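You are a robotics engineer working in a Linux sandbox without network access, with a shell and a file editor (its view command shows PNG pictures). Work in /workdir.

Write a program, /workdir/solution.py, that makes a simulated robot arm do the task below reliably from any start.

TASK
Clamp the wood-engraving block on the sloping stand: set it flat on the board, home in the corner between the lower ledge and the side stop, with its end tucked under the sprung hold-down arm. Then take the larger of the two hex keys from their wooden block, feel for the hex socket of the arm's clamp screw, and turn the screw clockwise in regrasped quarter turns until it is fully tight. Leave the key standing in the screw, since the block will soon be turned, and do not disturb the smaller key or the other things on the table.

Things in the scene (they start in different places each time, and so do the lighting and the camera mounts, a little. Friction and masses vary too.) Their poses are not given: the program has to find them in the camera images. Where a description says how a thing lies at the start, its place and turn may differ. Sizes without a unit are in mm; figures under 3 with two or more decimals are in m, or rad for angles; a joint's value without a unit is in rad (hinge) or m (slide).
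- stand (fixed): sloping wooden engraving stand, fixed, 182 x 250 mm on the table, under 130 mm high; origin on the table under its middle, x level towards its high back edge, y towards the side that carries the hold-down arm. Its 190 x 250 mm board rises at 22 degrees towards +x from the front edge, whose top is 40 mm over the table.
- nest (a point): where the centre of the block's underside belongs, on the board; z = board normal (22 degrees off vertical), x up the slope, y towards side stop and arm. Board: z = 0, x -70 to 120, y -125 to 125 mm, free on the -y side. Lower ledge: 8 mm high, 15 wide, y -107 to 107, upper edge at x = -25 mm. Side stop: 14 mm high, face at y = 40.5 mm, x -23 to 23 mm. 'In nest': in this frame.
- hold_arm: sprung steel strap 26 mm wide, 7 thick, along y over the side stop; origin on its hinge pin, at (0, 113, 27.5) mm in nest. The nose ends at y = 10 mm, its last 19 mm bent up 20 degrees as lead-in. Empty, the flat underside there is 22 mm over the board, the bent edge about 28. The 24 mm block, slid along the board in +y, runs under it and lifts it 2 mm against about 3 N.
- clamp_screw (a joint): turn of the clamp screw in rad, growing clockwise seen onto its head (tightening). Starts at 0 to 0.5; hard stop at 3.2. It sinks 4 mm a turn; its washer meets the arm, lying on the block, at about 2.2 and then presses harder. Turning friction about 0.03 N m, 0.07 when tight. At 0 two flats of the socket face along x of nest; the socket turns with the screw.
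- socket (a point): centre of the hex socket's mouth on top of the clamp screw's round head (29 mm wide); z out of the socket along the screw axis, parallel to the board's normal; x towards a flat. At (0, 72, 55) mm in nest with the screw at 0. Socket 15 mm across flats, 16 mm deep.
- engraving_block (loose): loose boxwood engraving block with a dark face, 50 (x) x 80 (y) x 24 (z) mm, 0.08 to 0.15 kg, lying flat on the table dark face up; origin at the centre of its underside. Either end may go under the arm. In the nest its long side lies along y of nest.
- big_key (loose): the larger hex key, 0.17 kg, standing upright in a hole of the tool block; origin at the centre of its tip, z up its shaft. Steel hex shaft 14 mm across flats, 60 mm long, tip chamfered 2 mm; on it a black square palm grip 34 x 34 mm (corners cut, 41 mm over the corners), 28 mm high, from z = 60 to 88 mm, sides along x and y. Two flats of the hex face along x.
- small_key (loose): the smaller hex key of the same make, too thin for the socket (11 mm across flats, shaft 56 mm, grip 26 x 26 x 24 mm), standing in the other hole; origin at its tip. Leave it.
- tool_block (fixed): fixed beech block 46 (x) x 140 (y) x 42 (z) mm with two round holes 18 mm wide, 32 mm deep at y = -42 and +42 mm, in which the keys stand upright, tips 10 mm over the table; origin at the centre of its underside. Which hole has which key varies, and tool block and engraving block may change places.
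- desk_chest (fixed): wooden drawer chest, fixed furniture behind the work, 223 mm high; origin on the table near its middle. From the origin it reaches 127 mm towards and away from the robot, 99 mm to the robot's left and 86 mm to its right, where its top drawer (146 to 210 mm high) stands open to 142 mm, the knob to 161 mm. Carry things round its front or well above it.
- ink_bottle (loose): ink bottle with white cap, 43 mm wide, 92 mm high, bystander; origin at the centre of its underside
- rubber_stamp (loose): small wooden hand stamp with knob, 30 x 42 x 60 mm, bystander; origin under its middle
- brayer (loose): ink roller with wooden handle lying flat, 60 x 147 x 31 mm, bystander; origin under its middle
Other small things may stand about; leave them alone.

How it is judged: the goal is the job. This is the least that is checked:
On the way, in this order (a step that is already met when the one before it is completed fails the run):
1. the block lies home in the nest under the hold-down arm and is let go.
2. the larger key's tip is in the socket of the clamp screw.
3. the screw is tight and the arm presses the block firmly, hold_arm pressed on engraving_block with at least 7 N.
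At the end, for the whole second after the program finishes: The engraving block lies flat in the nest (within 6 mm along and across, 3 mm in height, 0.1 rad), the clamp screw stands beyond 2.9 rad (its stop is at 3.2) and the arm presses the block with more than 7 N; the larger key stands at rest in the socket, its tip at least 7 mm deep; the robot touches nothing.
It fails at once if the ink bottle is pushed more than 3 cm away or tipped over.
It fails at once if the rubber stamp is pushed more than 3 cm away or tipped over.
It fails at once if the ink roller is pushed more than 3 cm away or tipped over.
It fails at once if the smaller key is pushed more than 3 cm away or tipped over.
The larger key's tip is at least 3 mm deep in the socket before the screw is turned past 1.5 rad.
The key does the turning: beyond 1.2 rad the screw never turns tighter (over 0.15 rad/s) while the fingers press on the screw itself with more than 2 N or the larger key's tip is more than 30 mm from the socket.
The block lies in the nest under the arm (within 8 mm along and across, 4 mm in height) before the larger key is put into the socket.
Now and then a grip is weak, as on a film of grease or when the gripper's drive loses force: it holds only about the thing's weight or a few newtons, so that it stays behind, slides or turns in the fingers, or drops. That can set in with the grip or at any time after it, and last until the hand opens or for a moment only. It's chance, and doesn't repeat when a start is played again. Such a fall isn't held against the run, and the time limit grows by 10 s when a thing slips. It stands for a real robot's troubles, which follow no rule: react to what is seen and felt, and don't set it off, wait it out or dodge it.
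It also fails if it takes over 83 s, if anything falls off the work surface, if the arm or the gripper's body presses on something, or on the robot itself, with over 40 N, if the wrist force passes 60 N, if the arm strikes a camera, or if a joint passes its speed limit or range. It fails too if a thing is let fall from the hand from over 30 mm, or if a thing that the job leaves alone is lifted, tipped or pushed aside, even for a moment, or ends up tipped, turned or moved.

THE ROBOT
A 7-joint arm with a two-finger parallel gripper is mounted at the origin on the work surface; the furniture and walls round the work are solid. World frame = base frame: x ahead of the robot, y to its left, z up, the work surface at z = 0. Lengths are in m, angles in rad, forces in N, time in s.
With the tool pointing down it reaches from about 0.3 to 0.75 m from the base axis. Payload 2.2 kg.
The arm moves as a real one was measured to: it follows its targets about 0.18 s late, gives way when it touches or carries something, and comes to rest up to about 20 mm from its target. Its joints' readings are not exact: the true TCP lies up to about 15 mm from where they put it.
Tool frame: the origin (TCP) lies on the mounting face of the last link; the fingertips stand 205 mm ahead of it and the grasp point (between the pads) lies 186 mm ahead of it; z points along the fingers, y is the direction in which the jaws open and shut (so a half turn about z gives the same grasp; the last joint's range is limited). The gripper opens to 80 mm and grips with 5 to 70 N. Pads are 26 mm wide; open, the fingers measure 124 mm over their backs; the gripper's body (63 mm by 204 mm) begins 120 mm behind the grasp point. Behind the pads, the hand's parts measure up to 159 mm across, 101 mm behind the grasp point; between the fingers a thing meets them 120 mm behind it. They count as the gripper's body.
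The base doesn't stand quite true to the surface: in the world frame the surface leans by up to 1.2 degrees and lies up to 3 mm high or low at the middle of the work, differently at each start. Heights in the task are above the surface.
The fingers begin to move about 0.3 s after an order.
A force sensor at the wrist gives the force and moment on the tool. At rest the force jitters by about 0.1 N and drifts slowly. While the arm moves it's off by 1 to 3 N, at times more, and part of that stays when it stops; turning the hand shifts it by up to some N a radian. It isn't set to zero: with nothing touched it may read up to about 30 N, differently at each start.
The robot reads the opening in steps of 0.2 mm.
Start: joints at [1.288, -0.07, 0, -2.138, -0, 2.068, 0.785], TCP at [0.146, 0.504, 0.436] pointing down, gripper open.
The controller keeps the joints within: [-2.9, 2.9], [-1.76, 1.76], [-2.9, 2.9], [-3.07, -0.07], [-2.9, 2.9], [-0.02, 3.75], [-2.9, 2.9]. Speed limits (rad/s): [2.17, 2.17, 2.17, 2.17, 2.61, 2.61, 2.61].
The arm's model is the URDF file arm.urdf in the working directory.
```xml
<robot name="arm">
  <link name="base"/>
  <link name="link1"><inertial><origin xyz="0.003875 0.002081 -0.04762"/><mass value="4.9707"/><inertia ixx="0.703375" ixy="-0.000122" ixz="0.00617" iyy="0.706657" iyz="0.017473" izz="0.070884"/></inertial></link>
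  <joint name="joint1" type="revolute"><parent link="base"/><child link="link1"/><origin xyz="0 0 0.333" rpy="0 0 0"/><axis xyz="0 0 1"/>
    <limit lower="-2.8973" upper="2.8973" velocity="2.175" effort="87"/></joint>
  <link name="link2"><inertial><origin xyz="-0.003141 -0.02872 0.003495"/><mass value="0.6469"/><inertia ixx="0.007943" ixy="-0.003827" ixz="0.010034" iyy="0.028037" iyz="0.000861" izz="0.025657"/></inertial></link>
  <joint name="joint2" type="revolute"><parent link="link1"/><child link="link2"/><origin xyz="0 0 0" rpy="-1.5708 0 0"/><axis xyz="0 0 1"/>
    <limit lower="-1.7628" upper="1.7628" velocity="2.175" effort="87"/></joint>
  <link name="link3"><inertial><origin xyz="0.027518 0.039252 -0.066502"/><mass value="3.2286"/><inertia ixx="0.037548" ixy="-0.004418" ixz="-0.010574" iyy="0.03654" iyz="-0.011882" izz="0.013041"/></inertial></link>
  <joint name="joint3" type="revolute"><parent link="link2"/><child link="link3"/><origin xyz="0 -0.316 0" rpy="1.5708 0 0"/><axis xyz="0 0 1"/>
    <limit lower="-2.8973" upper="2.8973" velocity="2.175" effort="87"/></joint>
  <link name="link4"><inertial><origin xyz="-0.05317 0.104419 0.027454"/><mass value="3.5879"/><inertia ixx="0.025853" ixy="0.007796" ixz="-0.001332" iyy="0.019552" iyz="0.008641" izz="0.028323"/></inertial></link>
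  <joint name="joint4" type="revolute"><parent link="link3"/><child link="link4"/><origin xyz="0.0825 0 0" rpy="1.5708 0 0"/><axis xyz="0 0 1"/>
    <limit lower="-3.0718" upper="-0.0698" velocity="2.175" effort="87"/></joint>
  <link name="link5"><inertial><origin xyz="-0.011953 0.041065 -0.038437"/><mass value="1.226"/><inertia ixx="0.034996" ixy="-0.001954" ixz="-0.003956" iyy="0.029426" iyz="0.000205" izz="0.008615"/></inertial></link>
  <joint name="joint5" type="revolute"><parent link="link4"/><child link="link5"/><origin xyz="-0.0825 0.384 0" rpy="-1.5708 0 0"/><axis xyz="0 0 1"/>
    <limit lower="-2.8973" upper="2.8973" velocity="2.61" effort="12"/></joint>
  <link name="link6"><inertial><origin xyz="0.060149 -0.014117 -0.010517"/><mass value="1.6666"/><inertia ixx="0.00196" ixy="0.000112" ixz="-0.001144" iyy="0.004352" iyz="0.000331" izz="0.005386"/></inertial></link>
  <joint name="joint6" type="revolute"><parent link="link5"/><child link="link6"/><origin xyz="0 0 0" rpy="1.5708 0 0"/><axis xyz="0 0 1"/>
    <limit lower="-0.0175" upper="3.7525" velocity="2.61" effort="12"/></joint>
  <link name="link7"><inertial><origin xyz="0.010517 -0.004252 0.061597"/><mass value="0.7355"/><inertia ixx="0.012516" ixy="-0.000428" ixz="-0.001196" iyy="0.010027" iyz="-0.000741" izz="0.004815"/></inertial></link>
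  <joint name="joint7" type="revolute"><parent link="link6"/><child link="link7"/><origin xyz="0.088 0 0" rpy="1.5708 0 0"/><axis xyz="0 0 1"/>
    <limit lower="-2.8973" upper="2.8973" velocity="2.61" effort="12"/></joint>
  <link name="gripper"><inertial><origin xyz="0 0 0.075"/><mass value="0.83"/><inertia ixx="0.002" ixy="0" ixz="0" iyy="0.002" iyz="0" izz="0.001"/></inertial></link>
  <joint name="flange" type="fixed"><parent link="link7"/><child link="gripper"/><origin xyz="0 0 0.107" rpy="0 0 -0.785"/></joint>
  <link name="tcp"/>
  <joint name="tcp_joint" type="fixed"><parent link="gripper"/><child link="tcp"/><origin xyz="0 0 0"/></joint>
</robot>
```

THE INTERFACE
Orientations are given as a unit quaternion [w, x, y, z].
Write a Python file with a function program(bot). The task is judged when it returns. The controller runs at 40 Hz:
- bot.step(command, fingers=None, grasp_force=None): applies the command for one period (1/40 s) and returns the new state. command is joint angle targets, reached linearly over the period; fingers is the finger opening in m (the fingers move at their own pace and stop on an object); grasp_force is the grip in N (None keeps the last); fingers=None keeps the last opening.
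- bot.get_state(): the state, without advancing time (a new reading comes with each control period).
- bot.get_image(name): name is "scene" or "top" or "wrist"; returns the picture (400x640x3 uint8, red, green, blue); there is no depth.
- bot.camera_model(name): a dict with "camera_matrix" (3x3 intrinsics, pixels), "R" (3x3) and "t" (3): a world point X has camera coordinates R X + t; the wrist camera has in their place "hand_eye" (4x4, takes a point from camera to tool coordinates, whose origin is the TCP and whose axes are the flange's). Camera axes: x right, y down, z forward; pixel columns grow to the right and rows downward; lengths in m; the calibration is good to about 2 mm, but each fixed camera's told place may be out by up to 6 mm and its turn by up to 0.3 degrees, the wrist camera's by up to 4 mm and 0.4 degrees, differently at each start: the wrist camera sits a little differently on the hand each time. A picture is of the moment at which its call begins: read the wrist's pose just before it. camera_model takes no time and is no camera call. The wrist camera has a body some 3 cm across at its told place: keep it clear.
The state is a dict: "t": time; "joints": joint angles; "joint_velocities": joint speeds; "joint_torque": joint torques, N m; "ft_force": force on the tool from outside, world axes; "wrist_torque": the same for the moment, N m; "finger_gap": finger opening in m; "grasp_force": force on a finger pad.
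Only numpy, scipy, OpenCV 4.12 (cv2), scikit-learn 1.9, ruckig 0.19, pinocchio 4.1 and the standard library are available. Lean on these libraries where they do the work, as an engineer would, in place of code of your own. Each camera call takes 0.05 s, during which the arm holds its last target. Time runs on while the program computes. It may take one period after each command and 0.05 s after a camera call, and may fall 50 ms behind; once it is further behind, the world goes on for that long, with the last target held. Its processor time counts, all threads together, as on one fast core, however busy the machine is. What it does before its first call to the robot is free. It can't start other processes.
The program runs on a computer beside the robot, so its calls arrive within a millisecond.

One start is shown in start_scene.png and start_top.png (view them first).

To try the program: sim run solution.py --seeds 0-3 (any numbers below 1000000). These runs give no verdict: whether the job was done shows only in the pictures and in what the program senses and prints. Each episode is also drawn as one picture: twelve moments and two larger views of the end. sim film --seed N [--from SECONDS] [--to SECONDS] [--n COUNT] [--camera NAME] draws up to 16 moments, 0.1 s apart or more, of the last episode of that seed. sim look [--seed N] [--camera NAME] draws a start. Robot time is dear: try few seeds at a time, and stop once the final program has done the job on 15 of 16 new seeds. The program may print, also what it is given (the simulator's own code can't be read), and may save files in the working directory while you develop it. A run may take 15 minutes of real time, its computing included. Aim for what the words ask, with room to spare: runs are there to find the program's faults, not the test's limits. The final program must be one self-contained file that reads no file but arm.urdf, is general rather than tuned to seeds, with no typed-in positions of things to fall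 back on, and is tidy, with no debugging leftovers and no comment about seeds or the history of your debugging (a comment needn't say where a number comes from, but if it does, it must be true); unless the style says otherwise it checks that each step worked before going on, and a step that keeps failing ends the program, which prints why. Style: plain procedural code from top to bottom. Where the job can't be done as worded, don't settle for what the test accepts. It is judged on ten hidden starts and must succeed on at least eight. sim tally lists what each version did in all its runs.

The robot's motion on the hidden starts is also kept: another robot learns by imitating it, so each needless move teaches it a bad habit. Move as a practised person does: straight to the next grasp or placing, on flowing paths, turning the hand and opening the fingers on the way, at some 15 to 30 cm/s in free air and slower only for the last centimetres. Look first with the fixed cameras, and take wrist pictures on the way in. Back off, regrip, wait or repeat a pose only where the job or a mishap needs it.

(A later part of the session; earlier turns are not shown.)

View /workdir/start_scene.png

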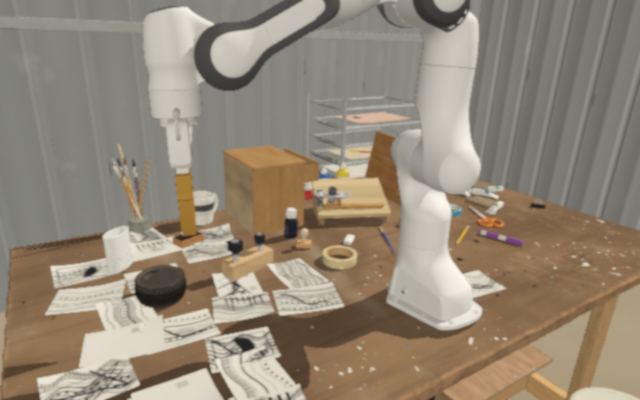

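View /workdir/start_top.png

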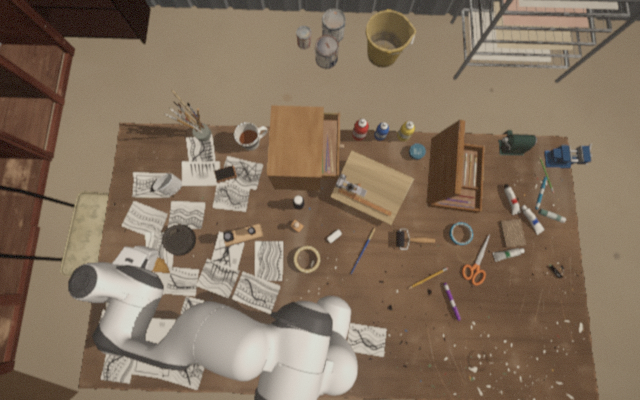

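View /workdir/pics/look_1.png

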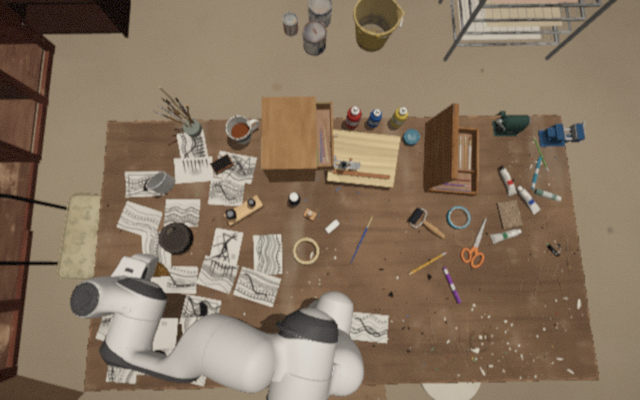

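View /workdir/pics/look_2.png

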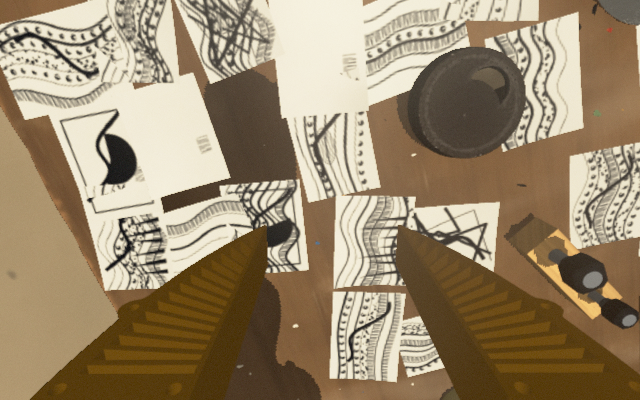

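```bash
cd /workdir; mkdir -p dev data; cat > dev/cap.py <<'E'
import numpy as np, pickle, os, time
def program(bot):
    d={}
    d['state']=bot.get_state()
    for n in ('top','scene','wrist'):
        d[n]=bot.get_image(n); d[n+'_m']=bot.camera_model(n)
    k=len([f for f in os.listdir('data') if f.startswith('start')])
    fn='data/start_%d.pkl'%time.time_ns()
    pickle.dump(d,open(fn,'wb'))
    print(fn)
    np.set_printoptions(precision=4,suppress=True)
    print(d['state'],d['top_m'],d['scene_m'],d['wrist_m'])
E
time sim run dev/cap.py --seeds 0-1; ls data
```

```text
seed 0: ran (1.45 s)
  peaks (forces smoothed over 0.04 s; joint_speed as a share of its limit): {'wrist_N': 0.03, 'joint_speed': 0.0}
  printed:
    data/start_1799221743851943836.pkl
    {'t': 0.0, 'joints': array([ 1.288 , -0.0656,  0.    , -2.1378, -0.    ,  2.0678,  0.785 ]), 'joint_velocities': array([-0.0012, -0.0004, -0.0009, -0.0003,  0.0007,  0.0017,  0.    ]), 'joint_torque': array([ -0.1045, -28.7651,  -0.1666,  22.9887,   0.5645,   2.4737,
             0.0524]), 'ft_force': array([  6.211 ,  12.1666, -20.3938]), 'wrist_torque': array([ 0.3124, -0.3971, -0.1434]), 'grasp_force': 0.0, 'finger_gap': 0.08044399999999999} {'camera_matrix': array([[363.9887,   0.    , 315.5443],
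           [  0.    , 363.9887, 197.081 ],
           [  0.    ,   0.    ,   1.    ]]), 'R': array([[-0.0047, -0.9999, -0.0101],
           [-0.9803,  0.0066, -0.1975],
           [ 0.1976,  0.009 , -0.9802]]), 't': array([0.0467, 0.4711, 1.3193])} {'camera_matrix': array([[434.5021,   0.    , 311.881 ],
           [  0.    , 434.5021, 203.5213],
           [  0.    ,   0.    ,   1.    ]]), 'R': array([[-0.5598, -0.8278, -0.0357],
           [-0.2664,  0.2206, -0.9383],
           [ 0.7846, -0.5158, -0.3441]]), 't': array([0.251 , 0.1975, 1.0418])} {'camera_matrix': array([[322.0242,   0.    , 320.2067],
           [  0.    , 322.0242, 196.2486],
           [  0.    ,   0.    ,   1.    ]]), 'hand_eye': array([[-0.0003, -0.9617, -0.2742,  0.0821],
           [ 1.    , -0.0003,  0.    , -0.009 ],
           [-0.0001, -0.2742,  0.9617,  0.0192],
           [ 0.    ,  0.    ,  0.    ,  1.    ]])}
seed 1: ran (1.45 s)
  peaks (forces smoothed over 0.04 s; joint_speed as a share of its limit): {'wrist_N': 0.07, 'joint_speed': 0.0}
  printed:
    data/start_1799221742732879585.pkl
    {'t': 0.0, 'joints': array([ 1.288 , -0.0656,  0.    , -2.1379,  0.    ,  2.0679,  0.785 ]), 'joint_velocities': array([-0.0011, -0.    ,  0.0009,  0.0007,  0.0006,  0.0007,  0.0004]), 'joint_torque': array([ -0.4623, -28.3202,  -0.5371,  23.1127,   0.5713,   2.5152,
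             0.0527]), 'ft_force': array([  1.8751, -11.4354,  -5.2544]), 'wrist_torque': array([-0.1331,  0.0298, -0.1265]), 'grasp_force': 0.0, 'finger_gap': 0.08044399999999999} {'camera_matrix': array([[363.9887,   0.    , 315.5443],
           [  0.    , 363.9887, 197.081 ],
           [  0.    ,   0.    ,   1.    ]]), 'R': array([[-0.019 , -0.9998,  0.0049],
           [-0.9873,  0.018 , -0.1576],
           [ 0.1575, -0.0078, -0.9875]]), 't': array([0.0355, 0.4381, 1.331 ])} {'camera_matrix': array([[434.5021,   0.    , 311.881 ],
           [  0.    , 434.5021, 203.5213],
           [  0.    ,   0.    ,   1.    ]]), 'R': array([[-0.5356, -0.8445,  0.0046],
           [-0.2989,  0.1844, -0.9363],
           [ 0.7898, -0.5028, -0.3512]]), 't': array([0.2902, 0.2125, 1.0357])} {'camera_matrix': array([[322.0242,   0.    , 320.2067],
           [  0.    , 322.0242, 196.2486],
           [  0.    ,   0.    ,   1.    ]]), 'hand_eye': array([[-0.0003, -0.9617, -0.2742,  0.0821],
           [ 1.    , -0.0003,  0.    , -0.009 ],
           [-0.0001, -0.2742,  0.9617,  0.0192],
           [ 0.    ,  0.    ,  0.    ,  1.    ]])}
2 run
start_1799221742732879585.pkl
start_1799221743851943836.pkl

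real	0m4.446s
user	0m0.021s
sys	0m0.004s
```

```bash
cd /workdir; rm data/*; sed -i '/^    print(d\[/d' dev/cap.py; sim run dev/cap.py --seeds 0-15 > /tmp/o.txt; cat > dev/ren.py <<'E'
import re,os,sys
seed=None
for l in open(sys.argv[1]):
    m=re.match(r'seed (\d+)',l)
    if m: seed=int(m.group(1))
    m=re.search(r'data/(\w+?)_\d{15,}\.pkl',l)
    if m: os.rename(m.group(0),'data/%s_%d.pkl'%(m.group(1),seed))
E
python3 dev/ren.py /tmp/o.txt; ls data
cat > dev/v1.py <<'E'
import pickle,cv2,numpy as np
def ortho(img,m,z,x0=0.15,x1=0.85,y0=-0.35,y1=0.55,s=0.0015):
    xs=np.arange(x1,x0,-s); ys=np.arange(y1,y0,-s)
    X,Y=np.meshgrid(xs,ys,indexing='ij')
    P=np.stack([X,Y,np.full_like(X,z)],-1)@np.array(m['R']).T+m['t']
    uv=P@np.array(m['camera_matrix']).T; uv=(uv[...,:2]/uv[...,2:]).astype(np.float32)
    return cv2.remap(img,uv[...,0],uv[...,1],cv2.INTER_CUBIC)
if __name__=='__main__':
  for g in range(2):
    ims=[]
    for s in range(g*8,g*8+8):
        d=pickle.load(open(f'data/start_{s}.pkl','rb'))
        im=ortho(d['top'],d['top_m'],0.03,x0=0.25,x1=0.85,y0=-0.35,y1=0.55,s=0.00125)
        cv2.putText(im,str(s),(5,25),0,1,(255,0,0),2); ims.append(im)
    cv2.imwrite(f'pics/o{g}.png',np.vstack([np.hstack(ims[i:i+2]) for i in range(0,8,2)])[...,::-1])
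E
python3 dev/v1.py
```

View /workdir/pics/o0.png

View /workdir/pics/o1.png

```text
start_0.pkl
start_1.pkl
start_10.pkl
start_11.pkl
start_12.pkl
start_13.pkl
start_14.pkl
start_15.pkl
start_2.pkl
start_3.pkl
start_4.pkl
start_5.pkl
start_6.pkl
start_7.pkl
start_8.pkl
start_9.pkl
```

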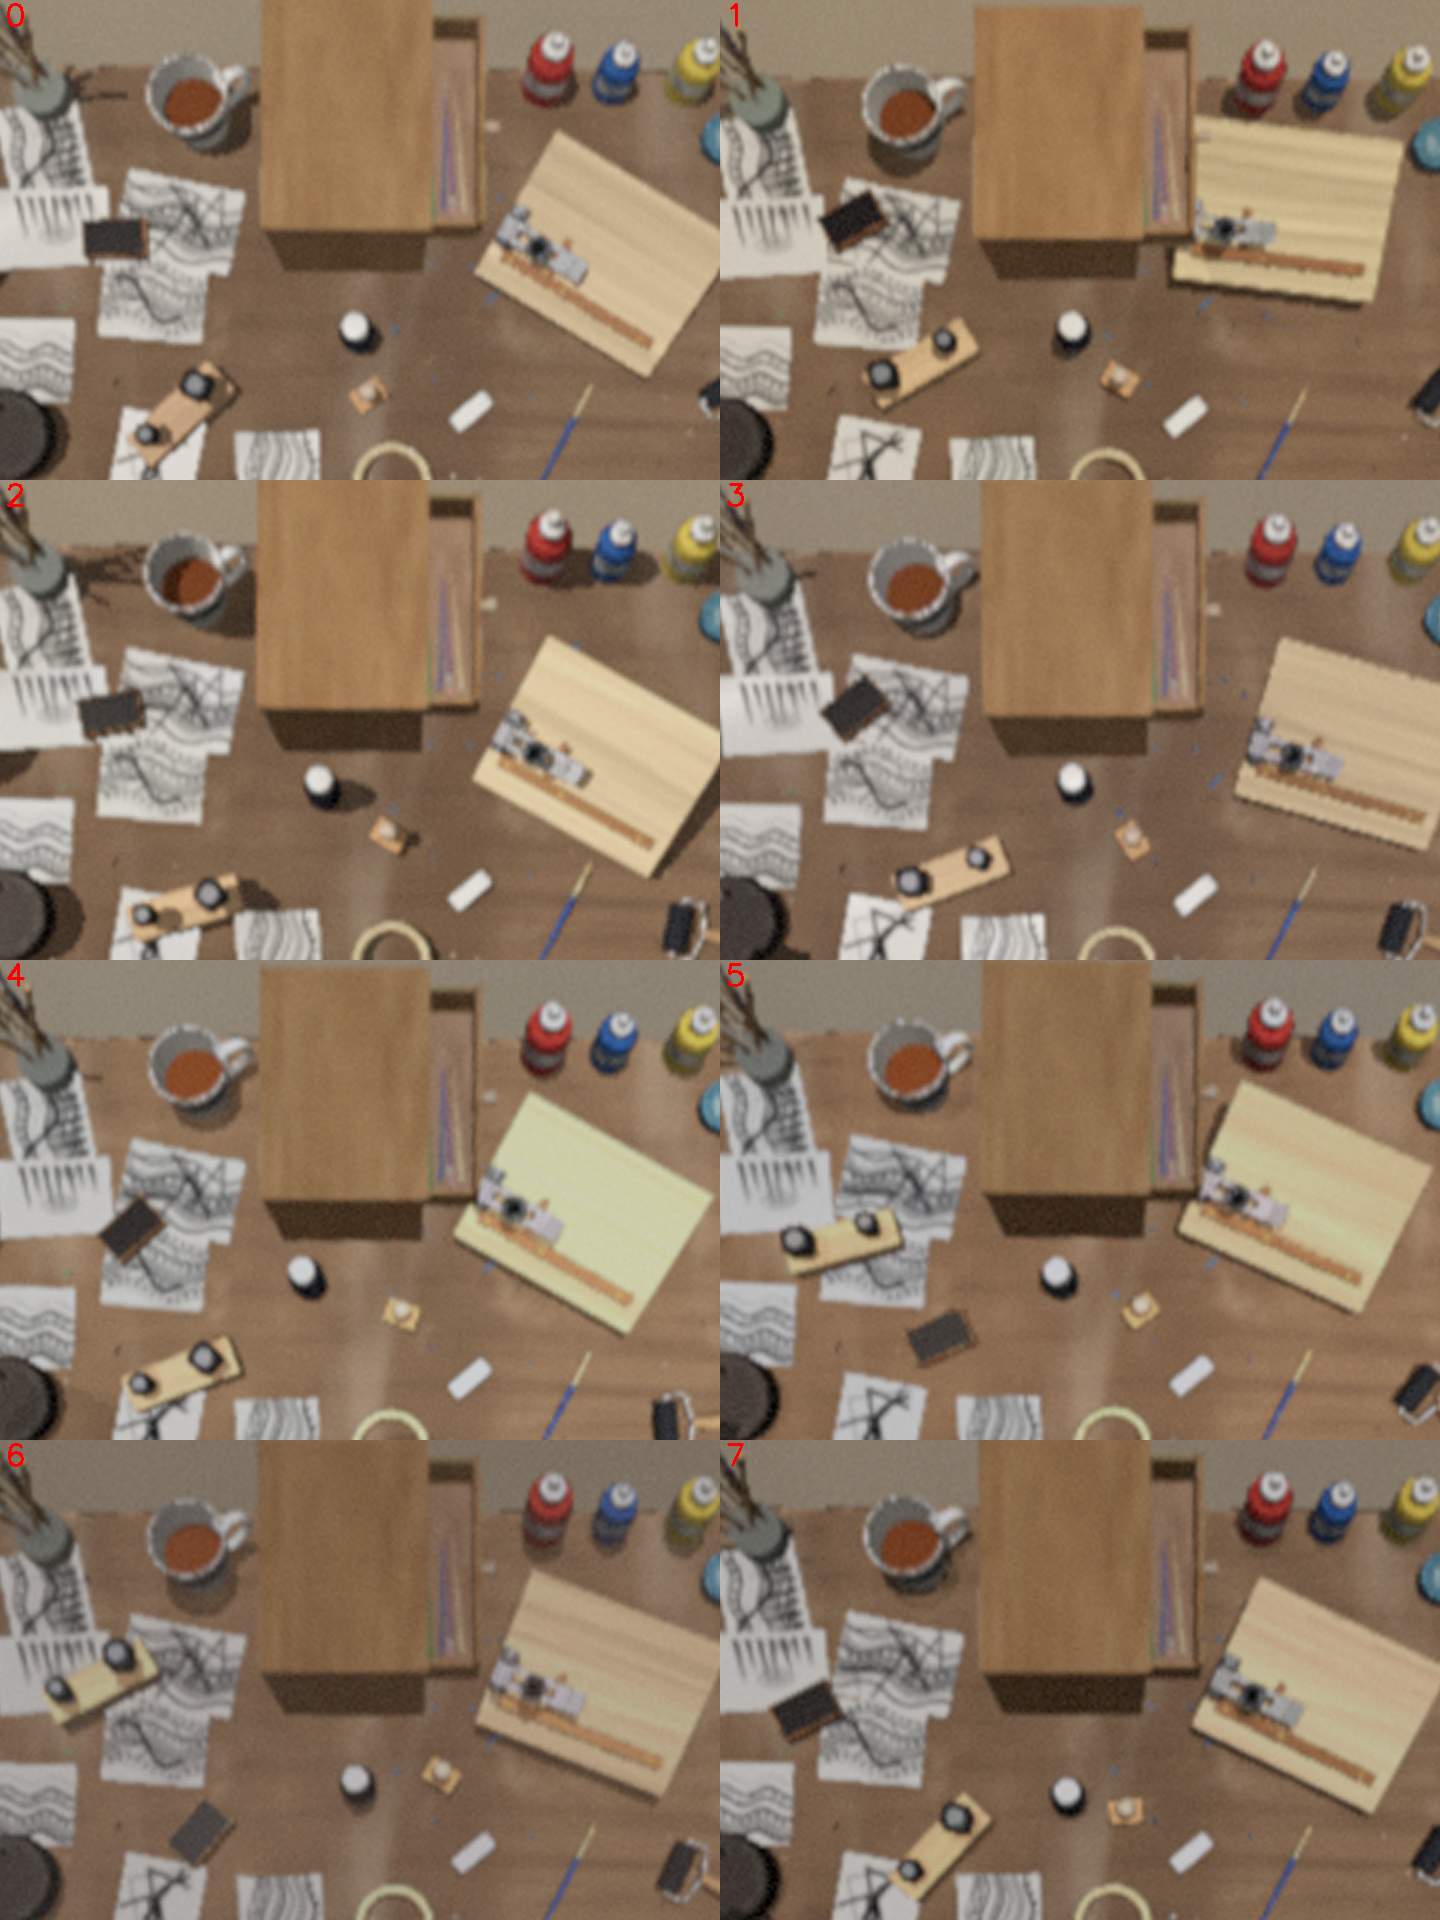

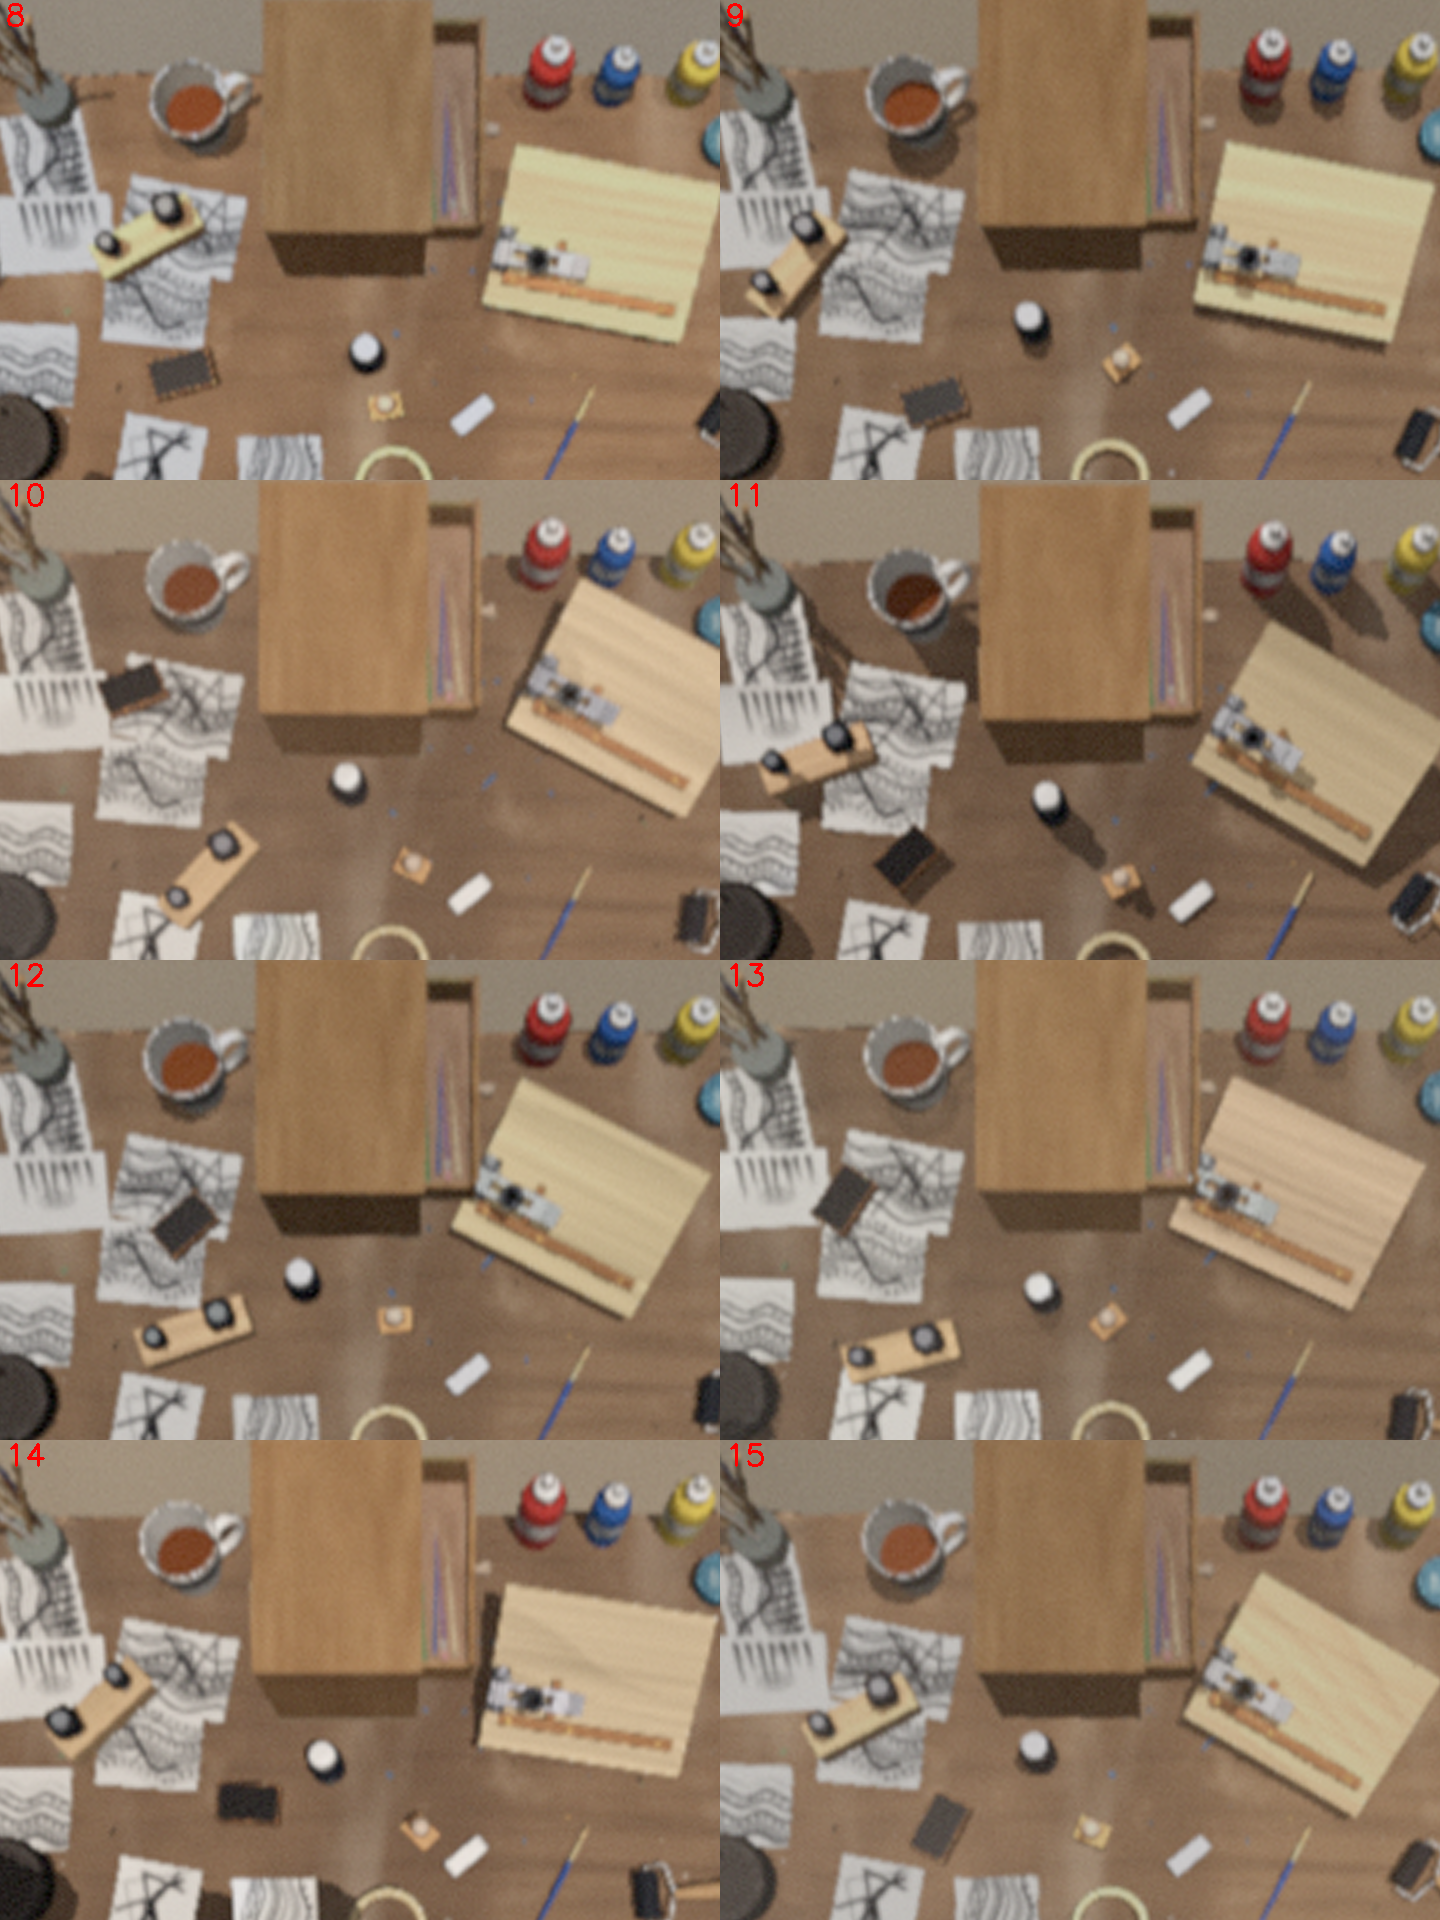

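```bash
cd /workdir; cat > dev/v2.py <<'E'
import pickle,cv2,numpy as np
from v1 import ortho
ims=[]
for s in (0,5,6,10,11,13,14,15):
    d=pickle.load(open(f'data/start_{s}.pkl','rb'))
    im=ortho(d['top'],d['top_m'],0.03,x0=0.2,x1=0.8,y0=-0.5,y1=0.65,s=0.003)
    f=cv2.GaussianBlur(im.astype(np.float32),(0,0),0.8)+4
    R,G,B=f[...,0],f[...,1],f[...,2]
    a=np.clip(128+np.log(R/G)*300,0,255); b=np.clip(np.log(G/B)*400+50,0,255); 
    row=np.hstack([im]+[np.repeat(x[...,None],3,2).astype(np.uint8) for x in (a,b,np.clip((G-B)*4,0,255))])
    ims.append(row)
cv2.imwrite('pics/t.png',np.vstack(ims)[...,::-1])
E
python3 dev/v2.py
```

View /workdir/pics/t.png

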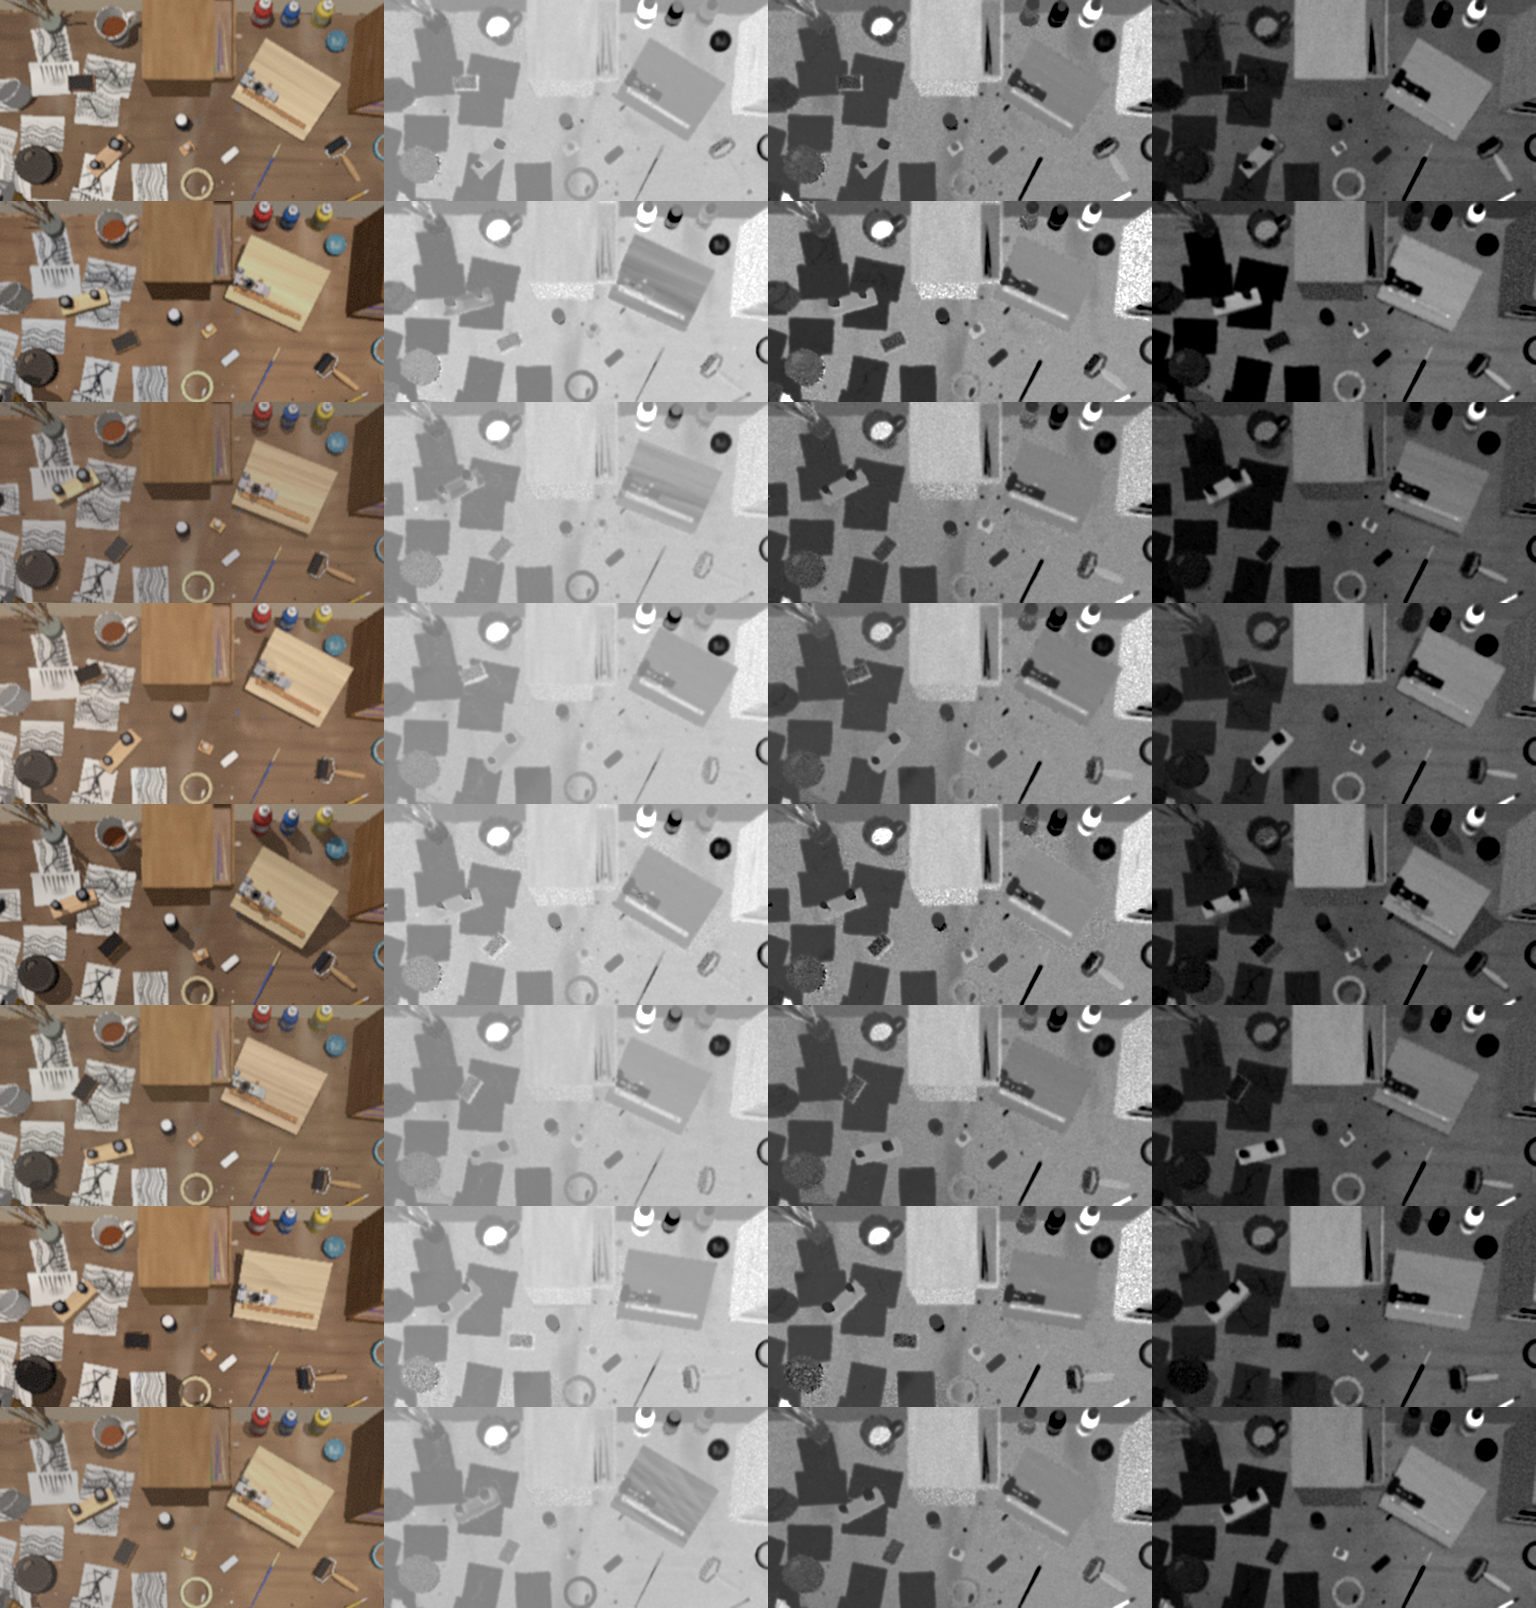

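```bash
cd /workdir; cat > dev/vis.py <<'E'
import numpy as np, cv2
from scipy.spatial.transform import Rotation
MM=1e-3
def pose(p=(0,0,0),rotvec=(0,0,0)):
    T=np.eye(4); T[:3,:3]=Rotation.from_rotvec(rotvec).as_matrix(); T[:3,3]=p; return T
def apply(T,pts): return np.asarray(pts)@T[:3,:3].T+T[:3,3]
SLOPE=np.radians(22)
NEST_IN_STAND=pose((-25*MM*np.cos(SLOPE),0,40*MM+70*MM*np.sin(SLOPE)),(0,-SLOPE,0))
def grid(xs,ys,z):
    return np.array([(x,y,z) for x in xs for y in ys],float)*MM
def sample(ch,uv):
    uv=uv.astype(np.float32)
    return cv2.remap(ch,uv[...,0],uv[...,1],cv2.INTER_LINEAR,borderMode=cv2.BORDER_REPLICATE)
def project(P,pts):
    h=pts@P[:,:3].T+P[:,3]; return h[...,:2]/h[...,2:]
def sides(hx,hy,z,n=5):
    s=np.linspace(-.8,.8,n)
    return [grid([-hx],s*hy,z),grid([hx],s*hy,z),grid(s*hx,[-hy],z),grid(s*hx,[hy],z)]
def search(ch,P,groups,score,spots,yaws):
    pts=np.vstack(groups); cuts=np.cumsum([len(g) for g in groups])[:-1]
    base=(spots@P[:,:3].T+P[:,3]).astype(np.float32)
    best=(-np.inf,None)
    for yaw in yaws:
        T=pose(rotvec=(0,0,yaw))
        off=(apply(T,pts)@P[:,:3].T).astype(np.float32)
        u,v,w=(off[:,None,i]+base[None,:,i] for i in range(3))
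        s=score(*np.split(cv2.remap(ch,u/w,v/w,cv2.INTER_LINEAR,borderMode=cv2.BORDER_REPLICATE),cuts))
        i=s.argmax()
        if s[i]>best[0]:
            T[:3,3]=spots[i]; best=(s[i],T)
    return best
def block_score(face,*around):
    a=np.array([x.mean(0) for x in around])
    return .5*(a.mean(0)+a.min(0))-face.mean(0)-2*face.std(0)
def holder_score(top,k1,k2,*around):
    return top.mean(0)-top.std(0)-.5*np.maximum(k1.mean(0),k2.mean(0))-.5*np.max([x.mean(0) for x in around],0)
def stand_score(top,arm,*around):
    return top.mean(0)-top.std(0)-.4*arm.mean(0)-.6*np.mean([x.mean(0) for x in around],0)
BLOCK=[grid([-18,0,18],[-33,-16,0,16,33],24)]+sides(33,48,24)
HOLDER=[grid([-16,0,16],[-10,0,10],42)]+[grid([-6,6],[y-6,y+6],85) for y in(-42,42)]+sides(35,82,35)
N=lambda p:apply(NEST_IN_STAND,p)
STAND=[N(np.vstack([grid([-60,50,110],[-115,-60,0,60],0),grid([0],[-115,-60,-15],0),grid([-60,50,110],[115],0)])),N(grid([-6,6],[20,45,70,95,115],32))]+[N(s+(25*MM,0,0)) for s in sides(107,137,0)]
def channels(img):
    r,g,b=cv2.split(cv2.GaussianBlur(img.astype(np.float32),(0,0),.7))
    return np.log(np.maximum(2*r-b,0)+20), np.sqrt(np.maximum(g-b,0)*g)
def find(ch,P,groups,score,step,yaws,sign):
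    spots=np.mgrid[.25:.8:step,-.6:.6:step,0:1].reshape(3,-1).T
    c=sign*sample(ch,project(P,spots[None]+(0,0,groups[0][:,2].mean())))[0]
    spots=spots[c>np.quantile(c,.85)]
    s,T=search(ch,P,groups,score,spots,yaws)
    near=T[:3,3]+np.mgrid[-4:5,-4:5,0:1].reshape(3,-1).T*step/4
    return search(ch,P,groups,score,near,np.arctan2(T[1,0],T[0,0])+np.linspace(-.2,.2,13))
def survey(img,m):
    P=np.array(m['camera_matrix'])@np.c_[m['R'],m['t']]
    warm,wood=channels(img)
    return P,[find(warm,P,BLOCK,block_score,.005,np.arange(0,np.pi,.2),-1),find(wood,P,HOLDER,holder_score,.006,np.arange(0,np.pi,.15),1),find(wood,P,STAND,stand_score,.01,np.arange(-np.pi,np.pi,.12),1)]
if __name__=='__main__':
    import pickle,time
    cv2.setNumThreads(1)
    ims=[]
    for s in range(16):
        d=pickle.load(open(f'data/start_{s}.pkl','rb'))
        t=time.process_time();P,r=survey(d['top'],d['top_m']);t=time.process_time()-t
        print(s,'%.2f'%t,*['%.2f (%.3f %.3f %.2f)'%(a,T[0,3],T[1,3],np.arctan2(T[1,0],T[0,0])) for a,T in r])
        im=cv2.resize(d['top'],None,fx=2,fy=2,interpolation=cv2.INTER_CUBIC)
        for (a,T),G in zip(r,(BLOCK,HOLDER,STAND)):
            for i,g in enumerate(G):
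                for u in project(P,apply(T,g)): cv2.circle(im,tuple(int(x) for x in u*2+1),1,(0,255,0) if i==0 else (255,0,0),-1)
        ims.append(im[240:560,380:880])
    cv2.imwrite('pics/t.png',np.vstack([np.hstack(ims[i:i+4]) for i in range(0,16,4)])[...,::-1])
E
OMP_NUM_THREADS=1 python3 dev/vis.py
```

View /workdir/pics/t.png

```text
0 0.06 0.27 (0.555 0.410 0.03) 43.36 (0.333 0.326 0.85) 45.87 (0.518 -0.197 -0.53)
1 0.05 0.21 (0.527 0.164 0.03) 52.69 (0.394 0.297 0.57) 42.12 (0.575 -0.152 -0.11)
2 0.06 0.34 (0.561 0.414 0.23) 42.98 (0.318 0.315 0.40) 51.11 (0.490 -0.192 -0.50)
3 0.05 0.36 (0.569 0.384 0.70) 52.00 (0.355 0.260 0.37) 45.85 (0.505 -0.235 -0.29)
4 0.05 0.25 (0.526 0.064 0.00) 52.17 (0.331 0.323 0.38) 49.87 (0.520 -0.170 -0.50)
5 0.06 0.26 (0.533 0.156 0.00) 58.43 (0.491 0.395 2.03) 47.10 (0.538 -0.175 -0.41)
6 0.05 0.18 (0.535 0.158 0.00) 55.34 (0.544 0.423 0.40) 37.14 (0.532 -0.195 -0.35)
7 0.05 0.24 (0.535 0.158 0.00) 50.39 (0.340 0.273 0.93) 40.12 (0.518 -0.190 -0.45)
8 0.05 0.21 (0.534 0.060 0.03) 74.99 (0.555 0.366 0.38) 44.55 (0.532 -0.190 -0.17)
9 0.05 0.21 (0.541 0.131 -0.03) 54.21 (0.517 0.453 0.93) 48.18 (0.535 -0.180 -0.19)
10 0.05 0.12 (0.534 0.163 0.00) 47.86 (0.356 0.288 0.83) 48.98 (0.562 -0.235 -0.50)
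11 0.05 0.19 (0.525 0.063 0.03) 48.82 (0.499 0.428 0.32) 46.37 (0.505 -0.190 -0.53)
12 0.05 0.25 (0.534 0.163 0.00) 47.67 (0.387 0.306 0.35) 43.45 (0.535 -0.167 -0.47)
13 0.05 0.24 (0.554 0.399 0.97) 50.19 (0.359 0.323 0.27) 31.26 (0.542 -0.162 -0.41)
14 0.05 0.31 (0.292 0.562 0.73) 51.11 (0.511 0.422 0.78) 47.56 (0.535 -0.187 -0.14)
15 0.05 0.19 (0.534 0.160 0.00) 46.78 (0.503 0.370 0.60) 38.19 (0.518 -0.182 -0.50)
```

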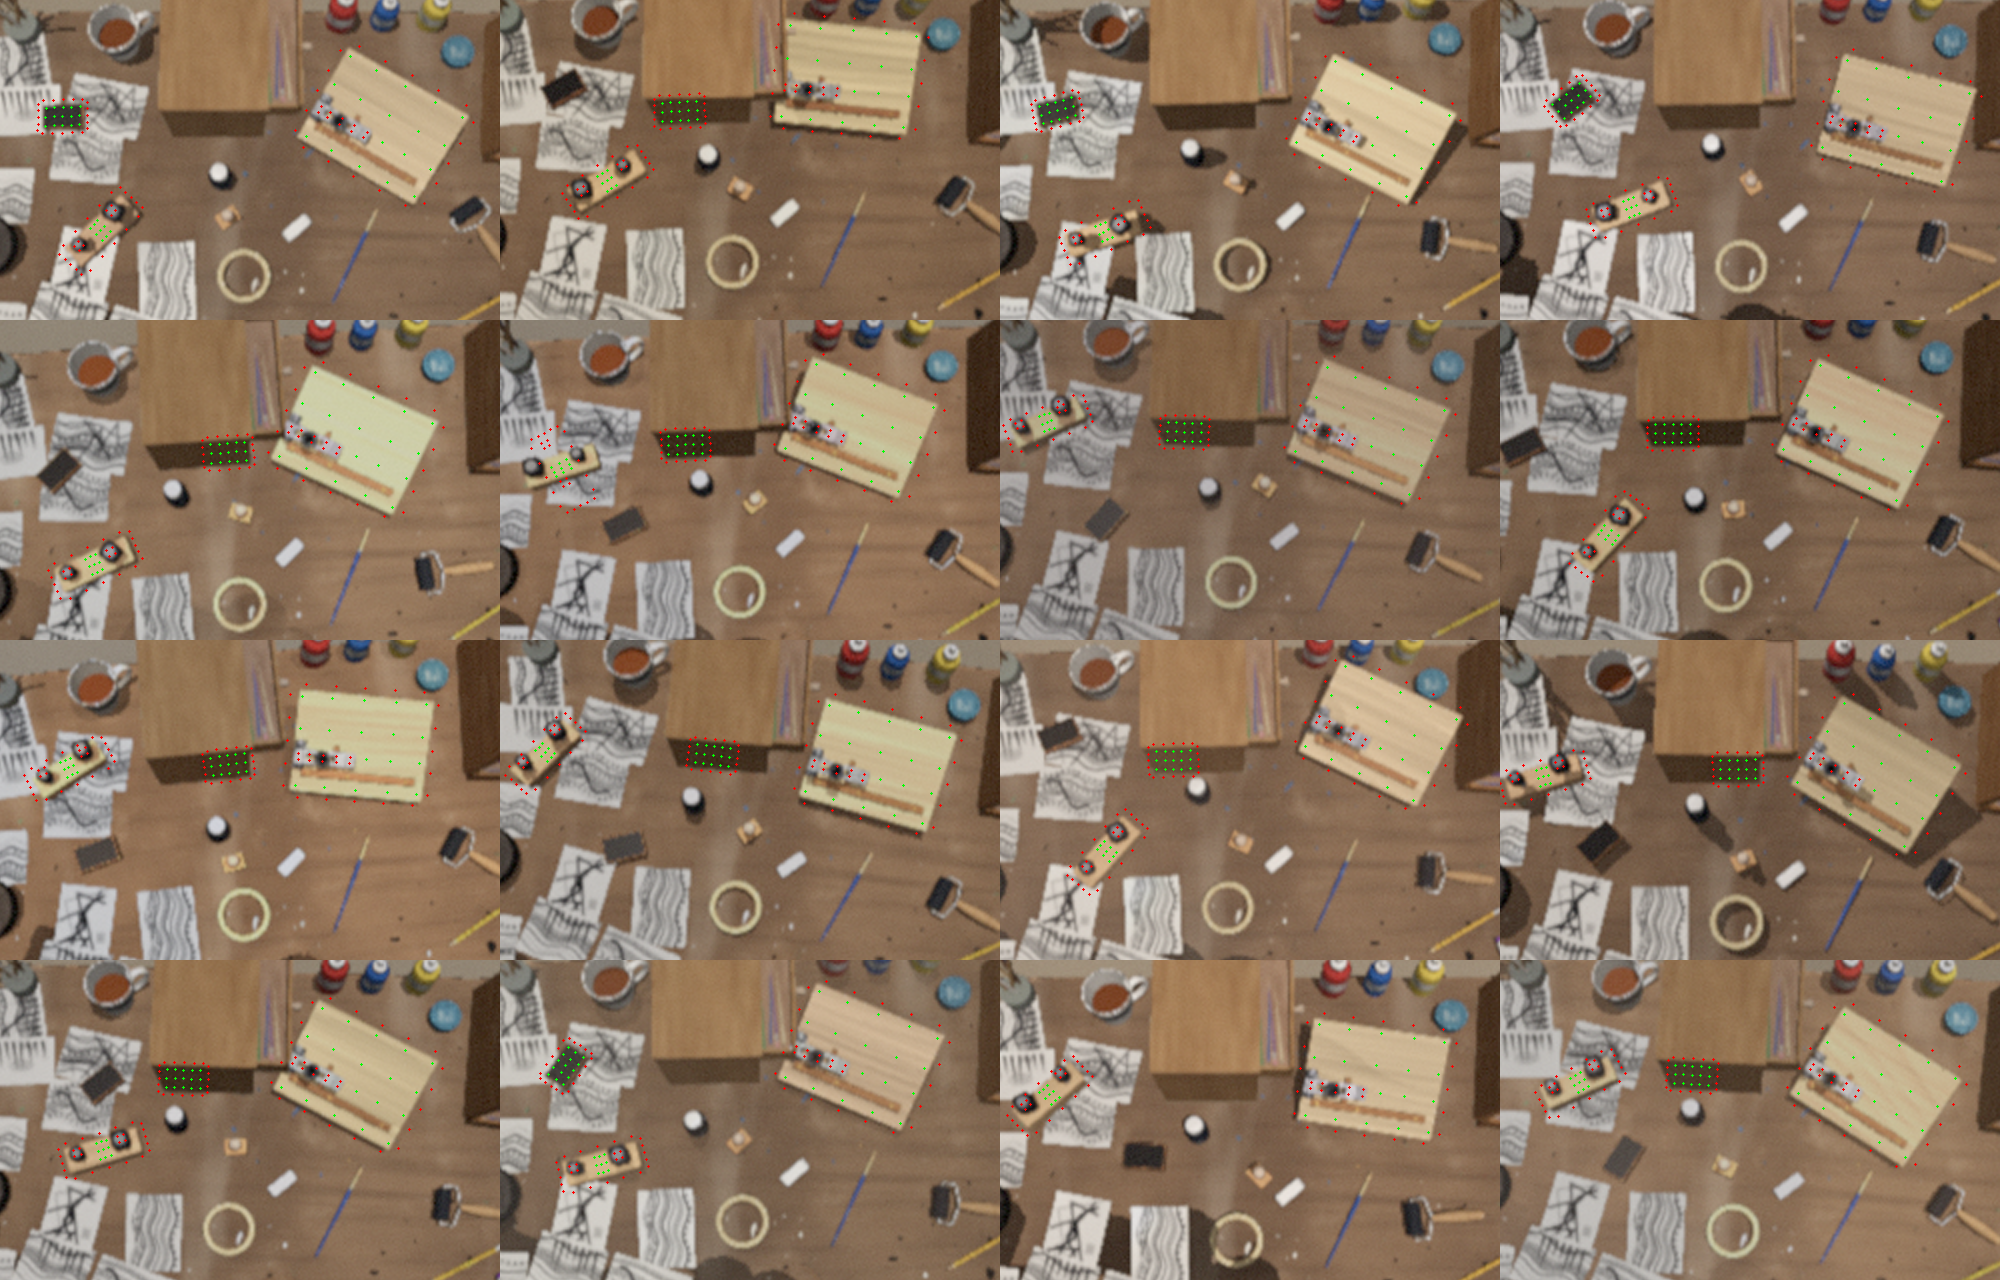

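```bash
cd /workdir; python3 - <<'E'
s=open('dev/vis.py').read()
s=s.replace("grid([-18,0,18],[-33,-16,0,16,33],24)]+sides(33,48,24)","grid([-13,0,13],[-28,-14,0,14,28],24)]+sides(31,46,24)")
s=s.replace("return .5*(a.mean(0)+a.min(0))-face.mean(0)-2*face.std(0)","return .3*a.mean(0)+.7*a.min(0)-face.mean(0)-1.5*face.std(0)")
s=s.replace("HOLDER=[grid([-16,0,16],[-10,0,10],42)]","HOLDER=[grid([-16,0,16],[-10,0,10],42),grid([-17,17],[-63,-25,25,63],42)]")
s=s.replace("def holder_score(top,k1","def holder_score(top,rim,k1").replace("return top.mean(0)-top.std(0)-.5*np.maximum(k1.mean(0),k2.mean(0))-.5*np.max([x.mean(0) for x in around],0)","return .5*(top.mean(0)-top.std(0)+rim.mean(0))-.5*np.maximum(k1.mean(0),k2.mean(0))-.5*np.max([x.mean(0) for x in around],0)")
s=s.replace("    return P,[find","    return P,[find")
s=s.replace("        im=cv2.resize(d['top']","""        warm,wood=channels(d['top'])
        for (a,T),G,ch,sc,st,sg in zip(r,(BLOCK,HOLDER),(warm,wood),(block_score,holder_score),(.005,.006),(-1,1)):
            c=ch.copy(); u=project(P,T[:3,3]+(0,0,.03)); cv2.circle(c,tuple(int(x) for x in u),15,float(np.median(ch)),-1)
            a,T=find(c,P,G,sc,st,np.arange(0,np.pi,.15),sg); print('      second %.2f'%a,T[:2,3],end='')
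        print()
        im=cv2.resize(d['top']""")
open('dev/vis.py','w').write(s)
E
OMP_NUM_THREADS=1 python3 dev/vis.py
```

```text
0 0.05 0.76 (0.556 0.410 0.03) 37.35 (0.331 0.324 0.78) 45.87 (0.518 -0.197 -0.53)
      second 0.53 [ 0.6775  -0.35875]      second 24.06 [ 0.508  -0.0765]
1 0.05 0.91 (0.579 0.388 0.53) 47.08 (0.394 0.297 0.57) 42.12 (0.575 -0.152 -0.11)
      second 0.55 [ 0.66875 -0.3475 ]      second 11.45 [ 0.514  -0.0375]
2 0.05 0.65 (0.564 0.414 0.20) 34.04 (0.316 0.315 0.33) 51.11 (0.490 -0.192 -0.50)
      second 0.40 [ 0.29 -0.3 ]      second 17.08 [ 0.4765 -0.0735]
3 0.06 0.76 (0.569 0.384 0.70) 46.08 (0.356 0.260 0.37) 45.85 (0.505 -0.235 -0.29)
      second 0.55 [ 0.6775 -0.3625]      second 17.43 [ 0.7555 -0.3195]
4 0.06 0.65 (0.516 0.390 0.70) 45.58 (0.333 0.323 0.38) 49.87 (0.520 -0.170 -0.50)
      second 0.55 [ 0.6675  -0.35625]      second 22.29 [ 0.4945 -0.0705]
5 0.05 0.69 (0.380 0.279 0.43) 41.57 (0.497 0.395 0.30) 47.10 (0.538 -0.175 -0.41)
      second 0.50 [ 0.67    -0.35375]      second 18.37 [ 0.511  -0.0615]
6 0.06 0.51 (0.680 -0.360 1.17) 47.04 (0.544 0.423 0.42) 37.14 (0.532 -0.195 -0.35)
      second 0.48 [0.35875 0.3025 ]      second 17.78 [ 0.502 -0.072]
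7 0.06 0.67 (0.515 0.446 0.47) 45.52 (0.338 0.275 0.87) 40.12 (0.518 -0.190 -0.45)
      second 0.56 [ 0.67875 -0.35625]      second 17.37 [ 0.496  -0.0675]
8 0.06 0.60 (0.386 0.325 0.23) 64.11 (0.555 0.367 0.45) 44.55 (0.532 -0.190 -0.17)
      second 0.50 [ 0.675 -0.36 ]      second 19.28 [ 0.7525 -0.321 ]
9 0.06 0.56 (0.681 -0.356 1.07) 48.98 (0.517 0.452 0.90) 48.18 (0.535 -0.180 -0.19)
      second 0.51 [0.34875 0.285  ]      second 18.40 [ 0.4825 -0.0705]
10 0.06 0.63 (0.594 0.389 0.40) 44.10 (0.355 0.290 0.87) 48.98 (0.562 -0.235 -0.50)
      second 0.55 [ 0.6775 -0.3525]      second 14.58 [ 0.595 -0.366]
11 0.06 0.72 (0.380 0.320 0.77) 38.85 (0.501 0.428 0.35) 46.37 (0.505 -0.190 -0.53)
      second 0.40 [ 0.66875 -0.35875]      second 20.12 [ 0.4915 -0.0705]
12 0.06 0.62 (0.523 0.323 0.67) 41.47 (0.387 0.306 0.35) 43.45 (0.535 -0.167 -0.47)
      second 0.54 [ 0.6775 -0.355 ]      second 19.70 [ 0.508 -0.054]
13 0.06 0.54 (0.554 0.399 0.90) 43.90 (0.359 0.323 0.27) 31.26 (0.542 -0.162 -0.41)
      second 0.48 [ 0.68  -0.355]      second 14.38 [ 0.7585 -0.312 ]
14 0.06 0.92 (0.399 0.242 3.07) 44.93 (0.511 0.423 0.75) 47.56 (0.535 -0.187 -0.14)
      second 0.52 [ 0.68    -0.35125]      second 17.32 [ 0.7555 -0.306 ]
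15 0.05 0.55 (0.367 0.278 1.10) 39.79 (0.502 0.372 0.53) 38.19 (0.518 -0.182 -0.50)
      second 0.47 [ 0.6725  -0.35125]      second 16.02 [ 0.751 -0.312]
```

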